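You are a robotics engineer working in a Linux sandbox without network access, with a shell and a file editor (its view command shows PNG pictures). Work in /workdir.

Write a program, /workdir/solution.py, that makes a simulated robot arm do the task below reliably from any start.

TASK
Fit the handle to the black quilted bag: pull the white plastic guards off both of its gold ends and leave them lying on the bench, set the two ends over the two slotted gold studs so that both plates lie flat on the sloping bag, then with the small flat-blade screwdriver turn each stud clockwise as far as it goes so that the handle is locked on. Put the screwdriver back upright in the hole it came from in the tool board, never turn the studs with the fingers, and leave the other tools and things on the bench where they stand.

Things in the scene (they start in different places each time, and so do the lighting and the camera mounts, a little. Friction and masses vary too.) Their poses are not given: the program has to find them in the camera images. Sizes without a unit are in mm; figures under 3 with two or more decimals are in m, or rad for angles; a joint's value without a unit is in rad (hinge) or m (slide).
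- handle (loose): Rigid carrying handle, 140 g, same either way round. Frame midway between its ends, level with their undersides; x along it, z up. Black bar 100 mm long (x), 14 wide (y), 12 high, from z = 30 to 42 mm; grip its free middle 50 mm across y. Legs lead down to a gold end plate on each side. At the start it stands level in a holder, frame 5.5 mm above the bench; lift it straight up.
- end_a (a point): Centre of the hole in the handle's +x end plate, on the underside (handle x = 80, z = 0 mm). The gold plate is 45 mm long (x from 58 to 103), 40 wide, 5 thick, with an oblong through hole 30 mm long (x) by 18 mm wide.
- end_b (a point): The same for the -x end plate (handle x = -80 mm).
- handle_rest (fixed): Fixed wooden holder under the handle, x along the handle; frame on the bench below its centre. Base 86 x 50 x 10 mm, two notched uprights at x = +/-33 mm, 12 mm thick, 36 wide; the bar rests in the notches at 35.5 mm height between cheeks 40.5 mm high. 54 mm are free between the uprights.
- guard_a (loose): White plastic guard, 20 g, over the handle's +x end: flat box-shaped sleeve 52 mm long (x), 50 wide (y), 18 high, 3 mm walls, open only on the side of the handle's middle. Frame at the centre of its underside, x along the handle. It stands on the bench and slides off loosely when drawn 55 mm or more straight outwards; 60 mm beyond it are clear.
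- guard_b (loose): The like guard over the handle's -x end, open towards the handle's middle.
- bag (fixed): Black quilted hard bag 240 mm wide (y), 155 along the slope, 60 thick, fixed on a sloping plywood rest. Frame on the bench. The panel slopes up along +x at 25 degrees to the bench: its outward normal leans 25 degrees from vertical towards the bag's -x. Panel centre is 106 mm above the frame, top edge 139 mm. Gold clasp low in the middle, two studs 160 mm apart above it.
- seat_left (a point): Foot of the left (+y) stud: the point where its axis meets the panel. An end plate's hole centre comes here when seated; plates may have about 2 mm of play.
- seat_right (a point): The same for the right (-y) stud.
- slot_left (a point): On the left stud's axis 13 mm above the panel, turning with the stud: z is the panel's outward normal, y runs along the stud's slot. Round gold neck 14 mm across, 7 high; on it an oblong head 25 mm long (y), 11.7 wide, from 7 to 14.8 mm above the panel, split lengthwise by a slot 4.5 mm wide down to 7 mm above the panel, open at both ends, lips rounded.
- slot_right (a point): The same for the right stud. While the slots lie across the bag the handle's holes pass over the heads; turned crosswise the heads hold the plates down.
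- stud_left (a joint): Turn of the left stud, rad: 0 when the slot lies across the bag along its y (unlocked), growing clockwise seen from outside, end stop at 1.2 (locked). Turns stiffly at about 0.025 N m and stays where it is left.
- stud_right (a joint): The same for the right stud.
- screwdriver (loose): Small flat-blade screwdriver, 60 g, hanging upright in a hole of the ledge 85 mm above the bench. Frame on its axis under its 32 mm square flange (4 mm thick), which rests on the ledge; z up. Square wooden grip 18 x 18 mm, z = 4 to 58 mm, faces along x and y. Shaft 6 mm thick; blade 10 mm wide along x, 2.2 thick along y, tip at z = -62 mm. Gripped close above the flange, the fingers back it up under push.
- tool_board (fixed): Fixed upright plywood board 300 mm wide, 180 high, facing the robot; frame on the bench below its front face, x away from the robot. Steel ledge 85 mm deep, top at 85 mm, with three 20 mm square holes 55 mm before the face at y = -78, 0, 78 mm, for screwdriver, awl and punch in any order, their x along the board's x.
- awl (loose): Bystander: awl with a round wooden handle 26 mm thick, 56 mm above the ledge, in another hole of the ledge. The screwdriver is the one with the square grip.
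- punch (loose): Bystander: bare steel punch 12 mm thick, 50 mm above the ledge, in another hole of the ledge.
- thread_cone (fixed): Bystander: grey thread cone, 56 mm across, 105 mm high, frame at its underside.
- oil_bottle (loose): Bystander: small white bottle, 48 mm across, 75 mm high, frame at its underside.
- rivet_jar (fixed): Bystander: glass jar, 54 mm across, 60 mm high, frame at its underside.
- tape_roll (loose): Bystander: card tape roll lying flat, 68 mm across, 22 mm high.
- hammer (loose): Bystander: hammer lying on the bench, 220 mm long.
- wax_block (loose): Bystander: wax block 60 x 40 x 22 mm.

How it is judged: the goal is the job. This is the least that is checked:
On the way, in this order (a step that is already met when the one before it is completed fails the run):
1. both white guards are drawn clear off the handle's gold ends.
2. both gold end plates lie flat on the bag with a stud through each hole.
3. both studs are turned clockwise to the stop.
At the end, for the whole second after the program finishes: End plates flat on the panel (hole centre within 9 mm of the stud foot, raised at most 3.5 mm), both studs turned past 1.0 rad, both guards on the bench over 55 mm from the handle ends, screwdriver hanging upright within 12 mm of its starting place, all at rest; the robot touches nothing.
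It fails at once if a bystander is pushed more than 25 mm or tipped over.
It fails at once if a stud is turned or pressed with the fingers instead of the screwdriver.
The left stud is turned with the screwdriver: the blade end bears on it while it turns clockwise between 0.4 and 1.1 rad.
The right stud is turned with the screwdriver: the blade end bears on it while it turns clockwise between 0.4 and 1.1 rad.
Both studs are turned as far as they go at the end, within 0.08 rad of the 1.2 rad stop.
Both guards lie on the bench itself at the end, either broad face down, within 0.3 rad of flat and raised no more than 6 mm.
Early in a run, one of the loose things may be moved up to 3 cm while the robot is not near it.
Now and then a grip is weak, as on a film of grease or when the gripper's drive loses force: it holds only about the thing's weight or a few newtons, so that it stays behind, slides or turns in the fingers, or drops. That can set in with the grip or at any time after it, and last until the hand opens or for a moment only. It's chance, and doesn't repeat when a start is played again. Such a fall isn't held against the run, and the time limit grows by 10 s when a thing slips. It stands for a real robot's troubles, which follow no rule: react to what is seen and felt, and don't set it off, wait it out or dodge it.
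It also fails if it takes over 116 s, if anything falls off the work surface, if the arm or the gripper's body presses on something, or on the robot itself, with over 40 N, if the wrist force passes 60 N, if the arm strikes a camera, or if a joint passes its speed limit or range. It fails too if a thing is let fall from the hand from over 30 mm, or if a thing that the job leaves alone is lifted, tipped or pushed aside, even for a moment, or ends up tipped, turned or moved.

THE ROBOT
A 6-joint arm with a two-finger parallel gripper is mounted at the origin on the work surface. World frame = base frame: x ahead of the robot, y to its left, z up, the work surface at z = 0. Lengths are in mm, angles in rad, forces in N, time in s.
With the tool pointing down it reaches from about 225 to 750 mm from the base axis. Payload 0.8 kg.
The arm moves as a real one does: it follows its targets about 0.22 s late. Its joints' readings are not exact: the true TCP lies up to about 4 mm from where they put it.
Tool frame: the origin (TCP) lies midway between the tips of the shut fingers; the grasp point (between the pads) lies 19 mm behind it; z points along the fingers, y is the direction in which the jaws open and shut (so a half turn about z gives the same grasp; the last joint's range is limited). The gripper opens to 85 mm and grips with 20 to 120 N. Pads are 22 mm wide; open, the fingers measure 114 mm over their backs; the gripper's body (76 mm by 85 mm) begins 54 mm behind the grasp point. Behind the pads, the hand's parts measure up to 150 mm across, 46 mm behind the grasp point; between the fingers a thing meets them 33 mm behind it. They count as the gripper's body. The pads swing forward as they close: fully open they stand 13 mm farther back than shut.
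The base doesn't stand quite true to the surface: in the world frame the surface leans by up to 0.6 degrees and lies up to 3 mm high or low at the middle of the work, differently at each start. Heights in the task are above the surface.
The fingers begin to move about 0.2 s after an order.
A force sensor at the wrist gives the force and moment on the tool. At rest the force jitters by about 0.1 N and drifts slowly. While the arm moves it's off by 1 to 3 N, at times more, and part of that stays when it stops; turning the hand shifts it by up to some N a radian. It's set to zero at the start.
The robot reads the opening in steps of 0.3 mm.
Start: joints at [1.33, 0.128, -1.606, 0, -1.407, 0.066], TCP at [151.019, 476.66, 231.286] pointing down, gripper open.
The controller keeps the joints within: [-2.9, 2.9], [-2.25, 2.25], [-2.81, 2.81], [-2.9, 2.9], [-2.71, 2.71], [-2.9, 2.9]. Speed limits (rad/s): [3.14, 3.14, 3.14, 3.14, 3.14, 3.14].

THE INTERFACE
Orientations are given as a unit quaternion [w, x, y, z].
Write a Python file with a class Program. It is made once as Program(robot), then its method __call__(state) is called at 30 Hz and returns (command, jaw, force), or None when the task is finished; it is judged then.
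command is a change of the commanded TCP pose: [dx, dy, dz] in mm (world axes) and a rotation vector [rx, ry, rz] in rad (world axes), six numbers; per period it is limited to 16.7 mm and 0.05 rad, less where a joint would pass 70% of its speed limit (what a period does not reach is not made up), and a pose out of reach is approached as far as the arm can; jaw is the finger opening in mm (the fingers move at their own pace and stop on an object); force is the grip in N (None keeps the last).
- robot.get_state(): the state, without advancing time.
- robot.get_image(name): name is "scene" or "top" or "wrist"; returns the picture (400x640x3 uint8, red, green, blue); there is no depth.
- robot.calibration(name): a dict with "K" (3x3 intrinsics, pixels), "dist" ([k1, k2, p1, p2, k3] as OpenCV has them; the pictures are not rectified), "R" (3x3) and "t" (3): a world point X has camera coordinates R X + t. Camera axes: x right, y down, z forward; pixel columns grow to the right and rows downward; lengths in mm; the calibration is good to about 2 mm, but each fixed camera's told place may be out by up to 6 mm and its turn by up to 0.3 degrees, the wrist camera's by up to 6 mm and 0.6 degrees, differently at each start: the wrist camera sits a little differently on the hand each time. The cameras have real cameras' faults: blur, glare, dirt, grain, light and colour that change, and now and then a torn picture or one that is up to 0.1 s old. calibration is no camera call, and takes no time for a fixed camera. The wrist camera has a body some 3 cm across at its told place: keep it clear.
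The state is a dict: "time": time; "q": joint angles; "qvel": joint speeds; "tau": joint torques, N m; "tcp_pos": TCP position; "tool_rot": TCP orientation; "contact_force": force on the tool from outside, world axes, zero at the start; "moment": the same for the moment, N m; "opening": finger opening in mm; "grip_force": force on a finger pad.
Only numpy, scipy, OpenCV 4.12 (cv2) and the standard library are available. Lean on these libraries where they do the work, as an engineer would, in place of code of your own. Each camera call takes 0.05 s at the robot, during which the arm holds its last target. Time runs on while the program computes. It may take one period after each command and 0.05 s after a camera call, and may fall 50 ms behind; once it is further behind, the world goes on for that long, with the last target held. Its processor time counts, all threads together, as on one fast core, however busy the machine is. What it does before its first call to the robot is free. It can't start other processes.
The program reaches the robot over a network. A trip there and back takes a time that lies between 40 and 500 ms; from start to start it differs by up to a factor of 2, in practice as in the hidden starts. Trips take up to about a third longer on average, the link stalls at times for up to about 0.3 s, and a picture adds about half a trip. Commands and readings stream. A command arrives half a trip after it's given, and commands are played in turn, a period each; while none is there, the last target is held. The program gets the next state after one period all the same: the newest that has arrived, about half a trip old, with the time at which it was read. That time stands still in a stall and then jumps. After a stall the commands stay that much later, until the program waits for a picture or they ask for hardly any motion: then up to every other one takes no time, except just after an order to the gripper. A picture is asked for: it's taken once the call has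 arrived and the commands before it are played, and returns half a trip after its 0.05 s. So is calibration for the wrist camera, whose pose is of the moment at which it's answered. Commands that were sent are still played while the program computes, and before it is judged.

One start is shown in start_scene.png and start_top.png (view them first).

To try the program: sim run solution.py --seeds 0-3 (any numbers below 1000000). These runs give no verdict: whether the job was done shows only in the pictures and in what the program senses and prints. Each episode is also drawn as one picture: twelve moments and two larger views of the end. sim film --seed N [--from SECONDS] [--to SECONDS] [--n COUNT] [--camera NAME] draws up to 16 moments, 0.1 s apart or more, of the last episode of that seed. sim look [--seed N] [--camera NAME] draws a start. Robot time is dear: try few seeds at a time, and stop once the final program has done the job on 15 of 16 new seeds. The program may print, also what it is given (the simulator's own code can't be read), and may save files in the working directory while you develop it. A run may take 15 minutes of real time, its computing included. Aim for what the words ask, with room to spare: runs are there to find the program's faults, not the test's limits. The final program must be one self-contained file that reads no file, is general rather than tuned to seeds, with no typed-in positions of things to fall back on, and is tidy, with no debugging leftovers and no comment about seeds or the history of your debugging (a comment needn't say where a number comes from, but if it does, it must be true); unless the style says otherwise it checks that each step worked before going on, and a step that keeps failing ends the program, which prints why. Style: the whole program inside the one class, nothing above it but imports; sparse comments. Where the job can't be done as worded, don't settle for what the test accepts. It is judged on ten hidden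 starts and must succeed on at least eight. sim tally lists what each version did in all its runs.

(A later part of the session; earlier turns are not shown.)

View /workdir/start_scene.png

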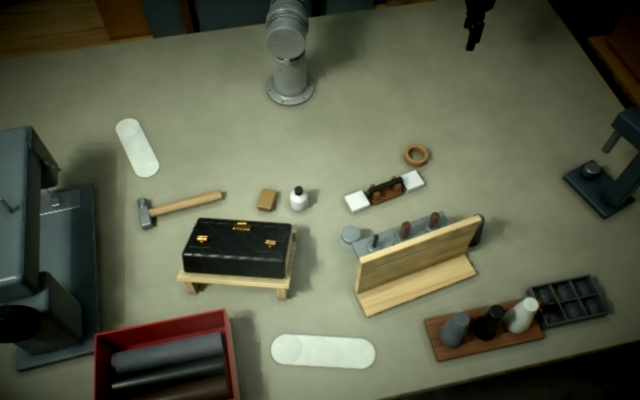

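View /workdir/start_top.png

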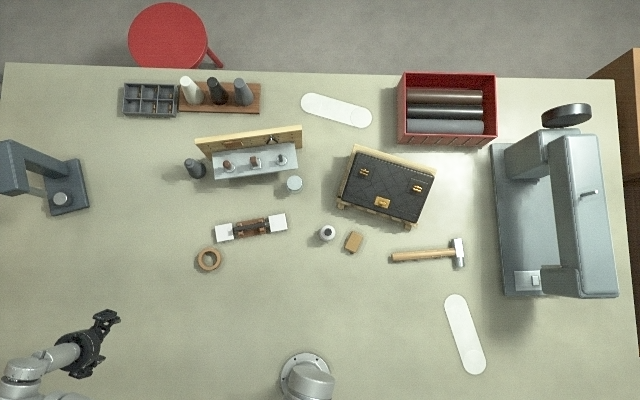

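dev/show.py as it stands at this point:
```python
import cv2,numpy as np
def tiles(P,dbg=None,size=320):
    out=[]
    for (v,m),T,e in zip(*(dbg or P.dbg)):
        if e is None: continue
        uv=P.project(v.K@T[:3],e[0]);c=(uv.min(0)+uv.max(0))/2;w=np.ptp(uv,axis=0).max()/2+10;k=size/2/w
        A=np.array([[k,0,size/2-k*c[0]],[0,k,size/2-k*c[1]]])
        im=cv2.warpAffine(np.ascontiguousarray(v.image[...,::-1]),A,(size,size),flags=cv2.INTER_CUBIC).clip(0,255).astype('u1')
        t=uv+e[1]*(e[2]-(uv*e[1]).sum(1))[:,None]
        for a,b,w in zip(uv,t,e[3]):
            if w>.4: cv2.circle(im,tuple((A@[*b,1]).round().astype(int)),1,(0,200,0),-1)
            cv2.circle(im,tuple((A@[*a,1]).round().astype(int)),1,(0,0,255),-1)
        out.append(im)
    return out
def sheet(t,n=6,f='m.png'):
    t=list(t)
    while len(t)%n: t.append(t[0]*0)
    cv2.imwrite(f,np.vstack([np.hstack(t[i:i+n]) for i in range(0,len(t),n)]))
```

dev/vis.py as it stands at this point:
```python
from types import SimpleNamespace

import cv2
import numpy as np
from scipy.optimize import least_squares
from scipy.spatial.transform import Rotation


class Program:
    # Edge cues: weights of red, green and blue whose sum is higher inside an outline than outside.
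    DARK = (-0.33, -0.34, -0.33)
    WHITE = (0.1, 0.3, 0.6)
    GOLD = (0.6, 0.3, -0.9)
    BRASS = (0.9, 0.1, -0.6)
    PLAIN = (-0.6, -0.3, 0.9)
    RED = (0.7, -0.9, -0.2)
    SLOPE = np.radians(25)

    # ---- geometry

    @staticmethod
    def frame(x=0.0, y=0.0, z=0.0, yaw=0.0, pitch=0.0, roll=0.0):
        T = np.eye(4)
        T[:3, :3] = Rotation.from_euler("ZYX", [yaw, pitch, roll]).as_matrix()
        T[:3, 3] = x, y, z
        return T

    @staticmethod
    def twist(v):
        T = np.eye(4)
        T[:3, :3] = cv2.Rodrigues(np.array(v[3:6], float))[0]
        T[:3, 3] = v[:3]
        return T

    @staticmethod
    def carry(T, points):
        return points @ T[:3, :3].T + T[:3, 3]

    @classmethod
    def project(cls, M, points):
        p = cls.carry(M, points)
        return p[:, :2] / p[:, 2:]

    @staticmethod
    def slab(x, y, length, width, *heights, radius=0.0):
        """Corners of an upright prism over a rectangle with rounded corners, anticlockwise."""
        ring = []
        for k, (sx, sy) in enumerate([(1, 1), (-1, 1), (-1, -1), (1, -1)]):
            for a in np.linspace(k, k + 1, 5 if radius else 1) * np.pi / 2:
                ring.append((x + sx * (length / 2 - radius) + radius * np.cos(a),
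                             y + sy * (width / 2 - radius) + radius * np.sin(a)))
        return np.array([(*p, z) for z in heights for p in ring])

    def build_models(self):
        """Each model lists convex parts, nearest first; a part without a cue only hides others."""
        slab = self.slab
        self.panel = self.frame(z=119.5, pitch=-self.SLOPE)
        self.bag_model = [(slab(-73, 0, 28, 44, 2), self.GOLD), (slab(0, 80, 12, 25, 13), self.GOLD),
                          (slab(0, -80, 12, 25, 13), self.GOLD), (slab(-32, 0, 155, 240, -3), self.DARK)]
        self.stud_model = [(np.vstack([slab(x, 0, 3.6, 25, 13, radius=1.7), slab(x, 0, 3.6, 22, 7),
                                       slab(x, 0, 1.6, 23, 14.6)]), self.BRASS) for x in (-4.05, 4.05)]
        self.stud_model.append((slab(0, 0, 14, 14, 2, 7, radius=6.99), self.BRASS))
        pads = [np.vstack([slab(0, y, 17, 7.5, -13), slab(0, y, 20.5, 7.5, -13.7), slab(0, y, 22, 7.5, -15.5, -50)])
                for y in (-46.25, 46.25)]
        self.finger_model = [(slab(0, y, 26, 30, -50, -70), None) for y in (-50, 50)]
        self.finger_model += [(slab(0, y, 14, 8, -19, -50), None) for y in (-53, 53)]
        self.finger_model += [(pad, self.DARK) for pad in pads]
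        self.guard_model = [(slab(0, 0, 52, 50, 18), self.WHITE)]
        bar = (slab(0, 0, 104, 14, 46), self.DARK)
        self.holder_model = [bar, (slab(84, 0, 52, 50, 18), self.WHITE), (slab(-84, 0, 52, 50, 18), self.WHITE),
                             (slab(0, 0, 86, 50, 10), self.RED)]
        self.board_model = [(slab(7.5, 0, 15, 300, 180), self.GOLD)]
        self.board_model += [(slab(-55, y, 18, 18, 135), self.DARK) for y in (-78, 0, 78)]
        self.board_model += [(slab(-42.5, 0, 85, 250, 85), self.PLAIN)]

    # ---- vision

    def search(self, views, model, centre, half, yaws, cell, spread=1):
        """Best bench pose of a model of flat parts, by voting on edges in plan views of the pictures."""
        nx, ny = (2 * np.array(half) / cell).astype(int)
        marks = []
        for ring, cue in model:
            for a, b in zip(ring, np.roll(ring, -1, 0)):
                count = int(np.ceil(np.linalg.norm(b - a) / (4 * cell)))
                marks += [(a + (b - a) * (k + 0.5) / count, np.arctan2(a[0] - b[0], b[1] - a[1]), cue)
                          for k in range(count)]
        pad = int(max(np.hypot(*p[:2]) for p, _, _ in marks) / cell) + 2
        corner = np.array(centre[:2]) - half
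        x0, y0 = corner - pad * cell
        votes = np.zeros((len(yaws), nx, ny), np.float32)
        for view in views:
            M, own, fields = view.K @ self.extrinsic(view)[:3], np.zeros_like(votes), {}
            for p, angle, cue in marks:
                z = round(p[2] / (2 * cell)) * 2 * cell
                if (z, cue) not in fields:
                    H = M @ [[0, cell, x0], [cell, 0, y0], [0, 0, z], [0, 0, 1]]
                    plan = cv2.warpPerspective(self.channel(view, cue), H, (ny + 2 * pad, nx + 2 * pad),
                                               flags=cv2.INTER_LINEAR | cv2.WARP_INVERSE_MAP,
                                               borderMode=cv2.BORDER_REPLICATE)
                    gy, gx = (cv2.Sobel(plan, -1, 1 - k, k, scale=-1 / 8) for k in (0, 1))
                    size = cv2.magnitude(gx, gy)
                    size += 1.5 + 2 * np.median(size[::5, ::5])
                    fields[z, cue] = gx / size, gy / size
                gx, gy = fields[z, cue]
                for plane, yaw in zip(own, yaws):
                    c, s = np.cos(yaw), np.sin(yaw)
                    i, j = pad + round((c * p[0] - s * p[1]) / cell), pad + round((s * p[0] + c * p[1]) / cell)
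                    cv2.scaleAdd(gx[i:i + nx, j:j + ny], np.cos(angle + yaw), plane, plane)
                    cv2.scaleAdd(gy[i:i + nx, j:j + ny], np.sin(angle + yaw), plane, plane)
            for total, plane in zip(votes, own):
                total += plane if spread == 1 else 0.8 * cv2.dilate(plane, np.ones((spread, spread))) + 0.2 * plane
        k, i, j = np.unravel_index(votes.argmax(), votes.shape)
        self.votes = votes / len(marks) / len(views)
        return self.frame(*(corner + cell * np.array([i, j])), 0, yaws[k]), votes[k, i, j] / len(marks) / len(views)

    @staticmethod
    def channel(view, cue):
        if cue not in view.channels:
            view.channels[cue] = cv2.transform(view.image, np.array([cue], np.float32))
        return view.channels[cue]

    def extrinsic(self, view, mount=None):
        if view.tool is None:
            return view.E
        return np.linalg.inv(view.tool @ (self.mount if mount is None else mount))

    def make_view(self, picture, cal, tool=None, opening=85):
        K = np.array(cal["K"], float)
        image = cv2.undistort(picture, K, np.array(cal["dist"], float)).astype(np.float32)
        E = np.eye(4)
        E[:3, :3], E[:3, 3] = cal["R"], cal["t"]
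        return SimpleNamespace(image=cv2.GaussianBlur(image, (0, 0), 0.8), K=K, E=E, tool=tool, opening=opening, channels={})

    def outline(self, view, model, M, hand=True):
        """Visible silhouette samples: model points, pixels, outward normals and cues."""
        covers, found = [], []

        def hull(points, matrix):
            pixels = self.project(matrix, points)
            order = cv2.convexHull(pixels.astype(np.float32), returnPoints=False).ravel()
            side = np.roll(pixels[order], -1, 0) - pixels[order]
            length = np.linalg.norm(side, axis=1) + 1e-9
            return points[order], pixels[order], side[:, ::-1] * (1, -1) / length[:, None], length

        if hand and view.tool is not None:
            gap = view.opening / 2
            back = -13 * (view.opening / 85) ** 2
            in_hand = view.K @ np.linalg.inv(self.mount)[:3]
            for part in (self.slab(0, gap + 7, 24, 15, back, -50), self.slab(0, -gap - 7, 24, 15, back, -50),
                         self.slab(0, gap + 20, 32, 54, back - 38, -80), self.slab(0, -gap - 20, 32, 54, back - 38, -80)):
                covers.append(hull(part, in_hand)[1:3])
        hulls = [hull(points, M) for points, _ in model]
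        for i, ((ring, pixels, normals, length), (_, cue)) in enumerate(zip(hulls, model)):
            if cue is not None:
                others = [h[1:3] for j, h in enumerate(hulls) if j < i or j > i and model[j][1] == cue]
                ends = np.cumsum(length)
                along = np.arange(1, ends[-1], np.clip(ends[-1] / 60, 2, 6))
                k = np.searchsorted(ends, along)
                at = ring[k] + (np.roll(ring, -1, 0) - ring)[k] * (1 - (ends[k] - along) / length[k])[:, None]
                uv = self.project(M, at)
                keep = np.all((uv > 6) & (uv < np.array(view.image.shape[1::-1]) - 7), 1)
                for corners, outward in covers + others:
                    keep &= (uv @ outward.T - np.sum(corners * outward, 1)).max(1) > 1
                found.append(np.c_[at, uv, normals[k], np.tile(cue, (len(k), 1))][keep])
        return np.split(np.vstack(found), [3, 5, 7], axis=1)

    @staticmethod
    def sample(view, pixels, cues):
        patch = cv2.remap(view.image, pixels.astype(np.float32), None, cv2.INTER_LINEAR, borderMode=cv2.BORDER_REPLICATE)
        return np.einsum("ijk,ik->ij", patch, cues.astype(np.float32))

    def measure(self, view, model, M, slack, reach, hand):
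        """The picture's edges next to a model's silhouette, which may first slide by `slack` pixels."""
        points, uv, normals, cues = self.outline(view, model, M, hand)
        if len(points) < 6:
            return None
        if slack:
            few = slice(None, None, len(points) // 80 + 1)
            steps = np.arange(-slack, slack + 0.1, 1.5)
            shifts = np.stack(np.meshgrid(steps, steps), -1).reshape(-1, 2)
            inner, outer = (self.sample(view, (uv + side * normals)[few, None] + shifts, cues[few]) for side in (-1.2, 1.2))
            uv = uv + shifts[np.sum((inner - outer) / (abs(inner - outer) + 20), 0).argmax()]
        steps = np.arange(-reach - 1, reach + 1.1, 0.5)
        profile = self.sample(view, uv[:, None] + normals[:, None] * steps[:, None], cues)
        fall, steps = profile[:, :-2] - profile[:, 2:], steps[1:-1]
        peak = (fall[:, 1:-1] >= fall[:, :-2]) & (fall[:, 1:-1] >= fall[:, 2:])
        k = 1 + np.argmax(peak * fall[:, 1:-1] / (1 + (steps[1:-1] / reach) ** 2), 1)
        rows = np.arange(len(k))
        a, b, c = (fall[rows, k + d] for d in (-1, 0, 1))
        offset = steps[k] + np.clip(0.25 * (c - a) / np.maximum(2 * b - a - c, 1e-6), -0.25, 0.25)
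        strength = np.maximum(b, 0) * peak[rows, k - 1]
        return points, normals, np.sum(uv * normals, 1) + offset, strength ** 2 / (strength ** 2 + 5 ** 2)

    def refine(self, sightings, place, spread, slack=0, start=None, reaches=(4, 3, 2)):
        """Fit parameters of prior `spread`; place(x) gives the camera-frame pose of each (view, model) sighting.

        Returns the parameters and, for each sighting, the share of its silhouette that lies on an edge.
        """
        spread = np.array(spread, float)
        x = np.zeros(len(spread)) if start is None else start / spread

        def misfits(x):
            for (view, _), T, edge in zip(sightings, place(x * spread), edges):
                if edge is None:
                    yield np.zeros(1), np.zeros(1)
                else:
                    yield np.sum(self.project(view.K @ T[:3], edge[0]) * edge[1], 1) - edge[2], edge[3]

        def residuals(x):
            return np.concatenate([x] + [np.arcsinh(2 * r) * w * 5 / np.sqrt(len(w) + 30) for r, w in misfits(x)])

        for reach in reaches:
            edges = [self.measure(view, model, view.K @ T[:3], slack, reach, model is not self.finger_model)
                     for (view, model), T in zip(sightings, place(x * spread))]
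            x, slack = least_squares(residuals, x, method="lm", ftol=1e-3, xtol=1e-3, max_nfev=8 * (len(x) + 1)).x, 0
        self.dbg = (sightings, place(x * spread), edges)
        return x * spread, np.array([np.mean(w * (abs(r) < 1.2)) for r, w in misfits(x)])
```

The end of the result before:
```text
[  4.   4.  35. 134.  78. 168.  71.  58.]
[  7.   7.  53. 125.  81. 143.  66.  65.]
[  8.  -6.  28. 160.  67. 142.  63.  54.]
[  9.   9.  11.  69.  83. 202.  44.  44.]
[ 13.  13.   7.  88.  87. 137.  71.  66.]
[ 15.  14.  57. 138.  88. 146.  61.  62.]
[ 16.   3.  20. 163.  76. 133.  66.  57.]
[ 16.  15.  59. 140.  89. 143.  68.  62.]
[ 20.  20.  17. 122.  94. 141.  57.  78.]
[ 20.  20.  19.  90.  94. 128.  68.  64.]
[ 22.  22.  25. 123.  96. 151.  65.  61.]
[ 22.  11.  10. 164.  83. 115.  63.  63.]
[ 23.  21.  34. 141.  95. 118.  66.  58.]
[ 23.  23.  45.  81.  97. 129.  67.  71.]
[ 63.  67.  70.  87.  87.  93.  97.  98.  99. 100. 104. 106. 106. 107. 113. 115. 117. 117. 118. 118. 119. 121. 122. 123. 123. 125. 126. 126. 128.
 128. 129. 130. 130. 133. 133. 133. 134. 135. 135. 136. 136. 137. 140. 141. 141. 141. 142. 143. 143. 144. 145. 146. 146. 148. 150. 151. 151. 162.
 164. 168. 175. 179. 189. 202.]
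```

```bash
cd /workdir; cat > dev/task.py <<'E'

    # ---- motion

    def __init__(self, robot):
        self.robot = robot
        self.jaw, self.force = 85.0, 40.0
        self.build_models()
        self.steps = self.job()

    def __call__(self, state):
        self.state = state
        try:
            return next(self.steps), self.jaw, self.force
        except StopIteration:
            return None
        except RuntimeError as why:
            print("Stopped:", why)
            return None

    def tool(self):
        T = np.eye(4)
        T[:3, :3] = Rotation.from_quat(self.state["tool_rot"], scalar_first=True).as_matrix()
        T[:3, 3] = self.state["tcp_pos"]
        return T

    def above(self, T, x=0.0, y=0.0, z=0.0, yaw=0.0):
        """The tool pose that points down the z axis of T."""
        return T @ self.frame(x, y, z, yaw, roll=np.pi)

    def raised(self, T, height):
        return self.frame(z=max(height - T[2, 3], 0)) @ T

    def heading(self, T):
        return np.arctan2(T[1, 0], T[0, 0])

    def go(self, *poses, speed=380.0, spin=1.35, blend=9):
        """Move through poses with rounded corners; `speed` may be given per leg."""
        legs, last = [], self.target
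        for pose, pace in zip(poses, np.broadcast_to(speed, len(poses))):
            shift, turn = pose[:3, 3] - last[:3, 3], Rotation.from_matrix(pose[:3, :3] @ last[:3, :3].T).as_rotvec()
            legs.append((shift, turn, int(30 * max(np.linalg.norm(shift) / pace, np.linalg.norm(turn) / spin)) + 1))
            last = pose
        ticks = np.array([leg[2] for leg in legs])
        rates = np.repeat(np.diag(1 / ticks), ticks, axis=1)
        window = np.hanning(blend + 2)[1:-1]
        progress = np.cumsum([np.convolve(rate, window / window.sum()) for rate in rates], axis=1)
        origin = self.target
        for shares in progress.T:
            T = origin.copy()
            for (shift, turn, _), share in zip(legs, shares):
                T[:3, 3] += share * shift
                T[:3, :3] = cv2.Rodrigues(share * turn)[0] @ T[:3, :3]
            command = np.r_[T[:3, 3] - self.target[:3, 3], Rotation.from_matrix(T[:3, :3] @ self.target[:3, :3].T).as_rotvec()]
            self.target = T
            yield command

    def wait(self, seconds):
        for _ in range(round(30 * seconds)):
            yield np.zeros(6)

    def settle(self, seconds=0.3):
        """Hold still, then fetch a state that was read after every command had been played."""
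        yield from self.wait(seconds)
        self.robot.calibration("wrist")
        self.state = self.robot.get_state()

    def look(self, seconds=0.35):
        yield from self.wait(seconds)
        picture = self.robot.get_image("wrist")
        self.state = self.robot.get_state()
        return self.make_view(picture, self.lens, self.tool(), self.state["opening"])

    def wrench(self):
        R = self.target[:3, :3]
        return np.r_[R.T @ self.state["contact_force"], R.T @ self.state["moment"]]

    def fit(self, views, model, guess, spread, slack=0):
        x, match = self.refine([(view, model) for view in views],
                               lambda x: [self.extrinsic(view) @ guess @ self.twist(x) for view in views], spread, slack)
        return guess @ self.twist(x), match.min()

    # ---- the job

    def survey(self):
        self.target = self.tool()
        self.lens = self.robot.calibration("wrist")
        self.first = yield from self.look(0)
        self.mount = self.told = np.linalg.inv(self.first.E @ self.first.tool)
        self.fixed = [self.make_view(self.robot.get_image(name), self.robot.calibration(name)) for name in ("top", "scene")]
        self.tweak, match = self.refine([(self.first, self.finger_model)], lambda x: [np.linalg.inv(self.twist(x) @ self.told)],
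                                        [4, 4, 4, .005, .005, .005], slack=27)
        self.mount = self.twist(self.tweak) @ self.told
        facing = np.radians(np.arange(-60, 61, 4))
        self.bag, score = self.search(self.fixed, [(self.carry(self.panel, p), cue) for p, cue in self.bag_model], (480, 0), (280, 500), facing, 4, 3)
        self.bag = self.bag @ self.panel
        self.holder, score = self.search(self.fixed, self.holder_model, (480, 0), (280, 500), np.radians(np.arange(0, 180, 4)), 4, 3)
        self.board, score = self.search(self.fixed, self.board_model, (480, 0), (280, 500), facing, 4, 3)

    def find_studs(self):
        first = self.above(self.bag, -20, 0, 105)
        yield from self.go(self.raised(self.target, 250), self.raised(first @ self.frame(-60, -150), 260) , first, speed=450)
        seen = []
        for sides, pose in (((0, 1), None), ((1,), (0, -80, 90, np.pi / 2)), ((0,), (0, 80, 90, np.pi / 2))):
            if pose:
                yield from self.go(self.above(self.bag, *pose))
            view = yield from self.look()
            if not pose:
                self.bag, _ = self.search([view], [(self.carry(self.panel, p), cue) for p, cue in self.bag_model], self.bag[:2, 3], (30, 30),
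                                          self.heading(self.bag) + np.radians(np.arange(-6, 7, 1.5)), 2)
                guess = self.bag = self.bag @ self.panel
                x = np.r_[self.tweak, np.zeros(8)]
            seen += [(view, side) for side in sides]

            def unpack(x):
                bag = guess @ self.twist(x[6:12])
                return self.twist(x[:6]) @ self.told, bag, [bag @ self.twist([0, y, 0, 0, 0, -a]) for y, a in zip((80, -80), x[12:])]

            def place(x):
                mount, _, studs = unpack(x)
                return [self.extrinsic(view, mount) @ studs[side] for view, side in seen] + [np.linalg.inv(mount)]

            x, match = self.refine([(view, self.stud_model) for view, _ in seen] + [(self.first, self.finger_model)], place,
                                   [4, 4, 4, .006, .006, .006, 10, 10, 5, .006, .006, .05, .06, .06], slack=9, start=x, reaches=(3, 2))
            self.mount, self.bag, self.studs = unpack(x)

    def strip_guards(self):
        pose = self.above(self.holder, -25, 0, 130)
        self.jaw = 85
        yield from self.go(self.raised(self.target, 230) , self.raised(pose, 200), pose)
        view = yield from self.look()
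        self.holder, score = self.search([view], self.holder_model, self.holder[:2, 3], (44, 44),
                                         self.heading(self.holder) + np.radians(np.arange(-8, 9, 2)), 2)
        self.holder, match = self.fit([view], self.holder_model, self.holder, [5, 5, 3, .005, .005, .05])
        self.jaw, self.force = 59, 25
        for side in (1, -1):
            guard, match = self.fit([view], self.guard_model, self.holder @ self.frame(84 * side), [3, 3, .5, .002, .002, .02])
            grip = self.above(guard, -21 * side, 0, 4)
            out = self.frame(*(guard[:3, 0] * side * 57 + (0, 0, 0.7))) @ grip
            yield from self.go(self.raised(grip, 65), self.raised(grip, 28), grip, speed=(350, 250, 90))
            yield from self.wait(0.1)
            self.jaw = 40
            yield from self.settle(0.55)
            print("guard", self.state["opening"], self.state["grip_force"], self.wrench())
            yield from self.go(out, speed=110)
            self.jaw = 59
            yield from self.wait(0.35)
            yield from self.go(self.raised(out, 65), speed=250)
        self.jaw = 85
        yield from self.go(self.above(self.holder, -25, 0, 150))
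        view = yield from self.look()
        self.handle, match = self.fit([view], self.handle_model, self.holder @ self.frame(z=5.5), [3, 3, 1, .005, .005, .03], 4)

    def mount_handle(self):
        self.jaw, self.force = 34, 60
        grip = self.above(self.handle, z=17)
        yield from self.go(self.raised(grip, 65), grip, speed=(300, 120))
        yield from self.wait(0.1)
        self.jaw = 0
        yield from self.settle(0.7)
        print("handle", self.state["opening"], self.state["grip_force"], self.wrench())
        held = np.linalg.inv(self.tool()) @ self.handle
        held = self.frame(held[0, 3], 0, held[2, 3], roll=np.pi)
        seat = self.bag @ self.frame(yaw=np.pi / 2)

        def hover(z):
            return seat @ self.frame(z=z) @ np.linalg.inv(held)

        yield from self.go(self.raised(grip, 40), self.raised(grip, 170), self.raised(hover(55), 185), hover(24), speed=(120, 300, 350, 150))
        view = yield from self.look()
        pose, match = self.fit([view], self.handle_model, view.tool @ held, [3, .5, 3, .005, .05, .005], 4)
        print(np.linalg.inv(held) @ np.linalg.inv(view.tool) @ pose)
        for z in (11, 4, 2, 1, 0, -1, -2):
            zero = self.wrench() if z == 11 else zero
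            yield from self.go(hover(z), speed=40, blend=5)
            yield from self.settle()
            print(z, self.wrench() - zero, (np.linalg.inv(self.target) @ self.tool())[:3, 3])
            if abs(self.wrench() - zero)[2] > 12:
                break
        self.jaw = 40
        yield from self.wait(0.6)
        yield from self.go(hover(50), self.above(seat, -25, 0, 150), speed=(150, 300))
        self.jaw = 85
        view = yield from self.look(0.7)
        pose, match = self.fit([view], self.handle_model, seat, [3, 3, 3, .02, .02, .03], 4)
        print(np.linalg.inv(seat) @ pose)

    def lock_studs(self):
        pose = self.above(self.board, -115, -15, 215)
        yield from self.go(self.raised(pose, 240), pose)
        view = yield from self.look()
        self.board, score = self.search([view], self.board_model[1:], self.board[:2, 3], (30, 30),
                                        self.heading(self.board) + np.radians(np.arange(-6, 7, 1.5)), 2)
        self.board, match = self.fit([view], self.board_model[-1:], self.board, [5, 5, 3, .005, .005, .05])
        fits = [self.fit([view], self.grip_model, self.board @ self.frame(-55, y, 85), [4, 4, .5, .005, .005, .03], 8) for y in (-78, 0, 78)]
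        home, match = max(fits, key=lambda f: f[1])
        self.jaw, self.force = 38, 50
        grip = self.above(home, z=9)
        yield from self.go(self.raised(grip, 175), grip, speed=(300, 110))
        yield from self.wait(0.1)
        self.jaw = 0
        yield from self.settle(0.7)
        print("driver", self.state["opening"], self.state["grip_force"], self.wrench())
        held = self.frame(z=71, roll=np.pi)
        yield from self.go(self.raised(grip, 175), self.raised(grip, 230), speed=(150, 300))
        view = yield from self.look()
        for stud in self.studs:
            def hover(z, turn=0):
                return stud @ self.frame(z=z, yaw=np.pi / 2 - turn) @ np.linalg.inv(held)

            yield from self.go(self.raised(hover(70), 0), hover(22), speed=(350, 150))
            view = yield from self.look()
            zero = self.wrench()
            for z in (12, 9, 8, 7, 6):
                yield from self.go(hover(z), speed=40, blend=5)
                yield from self.settle()
                print(z, self.wrench() - zero, (np.linalg.inv(self.target) @ self.tool())[:3, 3])
                if abs(self.wrench() - zero)[2] > 4:
                    break
            z += 1.5
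            view = yield from self.look(0)
            start = self.heading(np.linalg.inv(stud) @ self.bag)
            yield from self.go(hover(z), hover(z, 1.2), speed=40, spin=0.9)
            for turn in np.arange(1.3, 1.7, .05):
                yield from self.go(hover(z, turn - start), spin=0.5, blend=3)
                yield from self.settle()
                print(turn, self.wrench() - zero, self.state["opening"])
                if abs(self.wrench() - zero)[5] > .15:
                    break
            yield from self.go(hover(z, 1.2 - start), spin=1)
            yield from self.go(hover(25, 1.2 - start), speed=80)
            view = yield from self.look()
            yield from self.go(hover(65, 1.2 - start), speed=200)
        yield from self.go(self.raised(self.target, 260), self.raised(grip, 260), self.raised(grip, 170))
        view = yield from self.look()
        yield from self.go(self.raised(grip, 0), speed=80)
        yield from self.settle()
        print(self.wrench())
        self.jaw = 38
        yield from self.wait(0.6)
        yield from self.go(self.raised(grip, 190), speed=200)
        view = yield from self.look()

    def job(self):
        for step in (self.survey, self.find_studs, self.strip_guards, self.mount_handle, self.lock_studs):
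            yield from step()
E
python3 - <<'E'
s=open('dev/vis.py').read()
s=s.replace("""        self.board_model = [(slab(7.5""","""        self.handle_model = [(slab(0, 0, 104, 14, 31, 41), self.DARK), (slab(0, 0, 122, 20, 5, 30), None)]
        for x in (-80, 80):
            self.handle_model += [(slab(x, 0, 30, 18, 5), self.PLAIN), (slab(x * 80.5 / 80, 0, 45, 40, 5), self.GOLD)]
        self.grip_model = [(slab(0, 0, 18, 18, 4, 57, radius=2), self.DARK)]
        self.board_model = [(slab(7.5""").replace("slab(0, y, 17, 7.5, -13), slab(0, y, 20.5, 7.5, -13.7), slab(0, y, 22, 7.5, -15.5, -50)","slab(0, y, 17, 6.8, -13), slab(0, y, 20.3, 6.8, -13.7), slab(0, y, 21.6, 6.8, -15.5, -50)").replace("(-46.25, 46.25)","(-45.9, 45.9)")
open('dev/vis.py','w').write(s)
open('solution.py','w').write(s+open('dev/task.py').read())
E
cat > dev/hook.py <<'E'


import pickle, time, sys
np.set_printoptions(precision=2, suppress=True, linewidth=170)
_P = Program
class Program(_P):
    def __init__(s, robot):
        s.log, s.fits, s.views = [], [], []
        s.name = 'dev/d/r%d.pkl' % (time.time() * 1000 % 1e10)
        super().__init__(robot)
    def __call__(s, st):
        try:
            r = super().__call__(st)
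        except Exception:
            import traceback; traceback.print_exc(file=sys.stdout); r = None
        s.log.append((st, s.target, s.jaw))
        if r is None or st['time'] > 135:
            print('LOG', s.name)
            for v in s.views: v.channels = {}; v.image = None
            pickle.dump(dict(log=s.log, fits=s.fits, views=s.views, attrs={k: v for k, v in vars(s).items() if k in 'mount told bag studs holder handle board home lens'.split()}), open(s.name, 'wb'))
            return None
        return r
    def make_view(s, picture, cal, *a, **k):
        v = super().make_view(picture, cal, *a, **k); v.raw, v.cal, v.t = picture, cal, s.state['time']; s.views.append(v); return v
    def search(s, *a, **k):
        T, q = super().search(*a, **k)
        print('  %.1f search' % s.state['time'], T[:2, 3], '%.1f %.2f' % (np.degrees(s.heading(T)), q)); return T, q
    def refine(s, sightings, place, *a, **k):
        x, q = super().refine(sightings, place, *a, **k)
        u = x.copy(); i = np.arange(len(x)); u[(i % 6 > 2) | (i > 11)] *= 57.3
        nm = [k for k, v in vars(s).items() if v is sightings[0][1]]
        print('  %.1f fit' % s.state['time'], *nm, u, q)
        Ts = place(x)
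        s.fits.append((sightings, Ts, s.mount)); return x, q
E
cat > dev/run.sh <<'E'
cd /workdir; cat solution.py dev/hook.py > dev/dbg.py; sim run dev/dbg.py --seeds $1
E
cat > dev/rep.py <<'E'
import sys,pickle,glob,os;sys.path[:0]=['dev','.']
from solution import *;from show import *
np.set_printoptions(precision=2,suppress=True,linewidth=170)
def load(f=None):
    f=sorted(glob.glob('dev/d/r*%s*.pkl'%(f or '')),key=os.path.getmtime)[-1]
    D=pickle.load(open(f,'rb'));P=Program(None);vars(P).update(D['attrs'])
    for v in D['views']: v.image=P.make_view(v.raw,v.cal).image
    return P,D
if __name__=='__main__':
    P,D=load(sys.argv[1] if len(sys.argv)>1 else None);t=[]
    for S,Ts,m in D['fits']:
        E=[P.measure(v,mo,v.K@T[:3],0,2,len(mo)!=len(P.finger_model) or mo[0][1] is not None) for (v,mo),T in zip(S,Ts)]
        if len(S)in(3,4):continue
        for im in tiles(P,(S,Ts,E)): t.append(cv2.putText(im,'%.1f'%S[0][0].t,(3,15),0,.5,(255,0,0),2))
    sheet(t,6)
    sheet([cv2.putText(np.ascontiguousarray(v.raw[...,::-1]),'%.1f'%v.t,(5,20),0,.7,(0,0,255),2) for v in D['views']],4,'m2.png')
E
sh dev/run.sh 0; python3 dev/rep.py
```

```text
seed 0: ran (82.01 s, 1.08 s of it while the program computed)
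  peaks (forces smoothed over 0.04 s; joint_speed as a share of its limit): {'wrist_N': 13.54, 'joint_speed': 0.53}
  printed:
      0.5 fit finger_model [ 2.82 -1.76  2.9  -0.33  0.08  0.34] [0.85]
      0.5 search [ 628. -248.] -28.0 0.61
      0.5 search [464. 232.] 96.0 0.48
      0.5 search [680. 100.] 8.0 0.48
      5.0 search [ 628. -248.] -28.0 0.70
      5.0 fit stud_model [ 2.85 -1.74  2.87 -0.4   0.12  0.34 -1.59  0.06  2.18  0.02  0.02 -0.17 -1.73  3.79] [0.62 0.75 0.89]
      7.3 fit stud_model [ 3.16 -1.82  2.77 -0.2   0.56  0.33 -0.52  0.51  2.66  0.04  0.02 -0.1  -1.6   3.74] [0.6  0.72 0.9  0.87]
      8.7 fit stud_model [ 3.22 -1.84  2.65 -0.07  0.58  0.49 -0.46  0.9   2.19 -0.19  0.04 -0.24  0.63  3.76] [0.61 0.72 0.83 0.91 0.89]
      11.1 search [466. 230.] 96.0 0.66
      11.1 fit holder_model [ 0.42 -0.2   2.64  0.08 -0.14 -0.62] [0.76]
      11.1 fit guard_model [-0.12  0.07  0.44 -0.01  0.    0.04] [0.97]
    guard 49.348 27.149389386177063 [ 0.21 -0.46 -6.17  0.17 -0.01 -0.01]
      14.6 fit guard_model [ 0.51  0.08  0.39 -0.01  0.02  0.09] [0.88]
    guard 49.348 27.17176526784897 [ 0.62 -1.23 -6.53  0.21  0.06  0.01]
      19.8 fit handle_model [ 1.57 -0.05  1.36  0.09  0.06  0.  ] [0.69]
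    handle 12.848 61.37420296669006 [ 0.06 -1.4  -7.06  0.18 -0.08  0.01]
      25.1 fit handle_model [-0.91 -0.96  2.04  0.2   0.99 -0.2 ] [0.38]
    [[ 1.    0.    0.02 -0.91]
     [-0.    1.   -0.   -0.96]
     [-0.02  0.    1.    2.04]
     [ 0.    0.    0.    1.  ]]
    11 [-0.22  0.23 -0.37  0.01 -0.   -0.01] [ 0.05  0.05 -0.27]
    4 [ 0.13  0.27 -0.19 -0.01  0.   -0.01] [ 0.01  0.1  -0.14]
    2 [-0.11  0.05 -0.63  0.01  0.   -0.03] [-0.01 -0.04 -0.06]
    1 [ 0.15  0.26 -0.31  0.01  0.   -0.02] [-0.05  0.05 -0.02]
    0 [-0.03 -0.11 -0.3  -0.   -0.01 -0.01] [ 0.08 -0.03 -0.03]
    -1 [-0.24 -1.8  -7.87  0.42 -0.03 -0.01] [-0.03  0.34 -0.55]
    -2 [ -0.48  -3.01 -14.13   0.69  -0.07  -0.01] [ 0.05  1.03 -1.51]
      33.9 fit handle_model [-0.17  2.29  2.58  0.22 -0.01 -0.69] [0.45]
    [[ 1.    0.01 -0.   -0.17]
     [-0.01  1.   -0.    2.29]
     [ 0.    0.    1.    2.58]
     [ 0.    0.    0.    1.  ]]
      35.9 search [678. 102.] 8.0 0.62
      35.9 fit [-0.6   0.1   3.21 -0.01  0.02 -0.03] [0.35]
      35.9 fit grip_model [ 4.27 -4.35  0.03 -0.03 -0.08  0.8 ] [0.32]
      35.9 fit grip_model [ 1.12 -0.36  0.06 -0.04 -0.06  0.1 ] [0.42]
      35.9 fit grip_model [ 0.19 -2.14 -0.18 -0.    0.18  1.3 ] [0.6]
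    driver 17.52 49.59167003631592 [ 0.25  0.54 -4.32  0.09 -0.04  0.01]
    12 [ 0.44 -0.11 -0.09  0.    0.   -0.01] [ 0.01 -0.14 -0.2 ]
    9 [ 0.1   0.16  0.05 -0.01 -0.   -0.01] [-0.06 -0.18  0.03]
    8 [ 0.05  0.03  0.04 -0.   -0.01 -0.02] [-0.08 -0.23  0.11]
    7 [-0.14  0.04 -0.08 -0.   -0.   -0.03] [-0.05  0.01 -0.01]
    6 [-0.22 -0.84 -4.74  0.22 -0.04 -0.  ] [ 0.14  0.44 -0.64]
    1.3 [ 1.28  1.87  0.03 -0.51 -0.18 -0.04] 17.52
    1.35 [ 1.55  2.81  1.14 -0.8  -0.09 -0.04] 17.52
    1.4000000000000001 [ 1.83  5.05  0.82 -1.35 -0.   -0.03] 17.52
    1.4500000000000002 [ 2.41  5.63  0.8  -1.56  0.09 -0.03] 17.52
    1.5000000000000002 [ 2.32  6.15  0.82 -1.6   0.15 -0.05] 17.52
    1.5500000000000003 [ 2.87  6.48  0.34 -1.75  0.24 -0.07] 17.52
    1.6000000000000003 [ 2.96  7.22  0.44 -1.88  0.27 -0.12] 17.52
    1.6500000000000004 [ 3.23  7.05  0.16 -1.94  0.34 -0.18] 17.52
    12 [-0.36 -0.42 -0.05  0.02 -0.01 -0.02] [ 0.03 -0.23 -0.18]
    9 [-0.38  0.05  0.04  0.01 -0.   -0.01] [ 0.   -0.32  0.02]
    8 [-0.1  -0.16  0.19  0.03 -0.01 -0.02] [ 0.03 -0.01 -0.03]
    7 [-0.31 -0.06 -0.03  0.02 -0.02 -0.01] [ 0.05 -0.03 -0.01]
    6 [-0.12 -0.13 -0.12  0.01  0.   -0.01] [-0.05  0.03 -0.03]
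    1.3 [ 0.79  2.14  0.97 -0.57 -0.16 -0.03] 17.52
    1.35 [ 0.83  3.05  1.29 -0.88 -0.13 -0.03] 17.52
    1.4000000000000001 [ 1.07  4.77  1.1  -1.3  -0.08 -0.02] 17.52
    1.4500000000000002 [ 1.6   5.84  0.7  -1.58  0.01 -0.03] 17.52
    1.5000000000000002 [ 1.79  6.16  0.57 -1.66  0.04 -0.03] 17.52
    1.5500000000000003 [ 1.9   6.59  0.29 -1.84  0.09 -0.06] 17.52
    1.6000000000000003 [ 2.27  7.28  0.33 -2.01  0.17 -0.09] 17.52
    1.6500000000000004 [ 2.89  7.57  0.14 -2.12  0.29 -0.13] 17.52
    [ 0.49  0.44 -0.37 -0.01 -0.03  0.01]
    LOG dev/d/r9217342793.pkl
seed 0 drawn, picture: /workdir/pics/film_3_0.png
1 run
```

View /workdir/m.png

View /workdir/m2.png

View /workdir/pics/film_3_0.png

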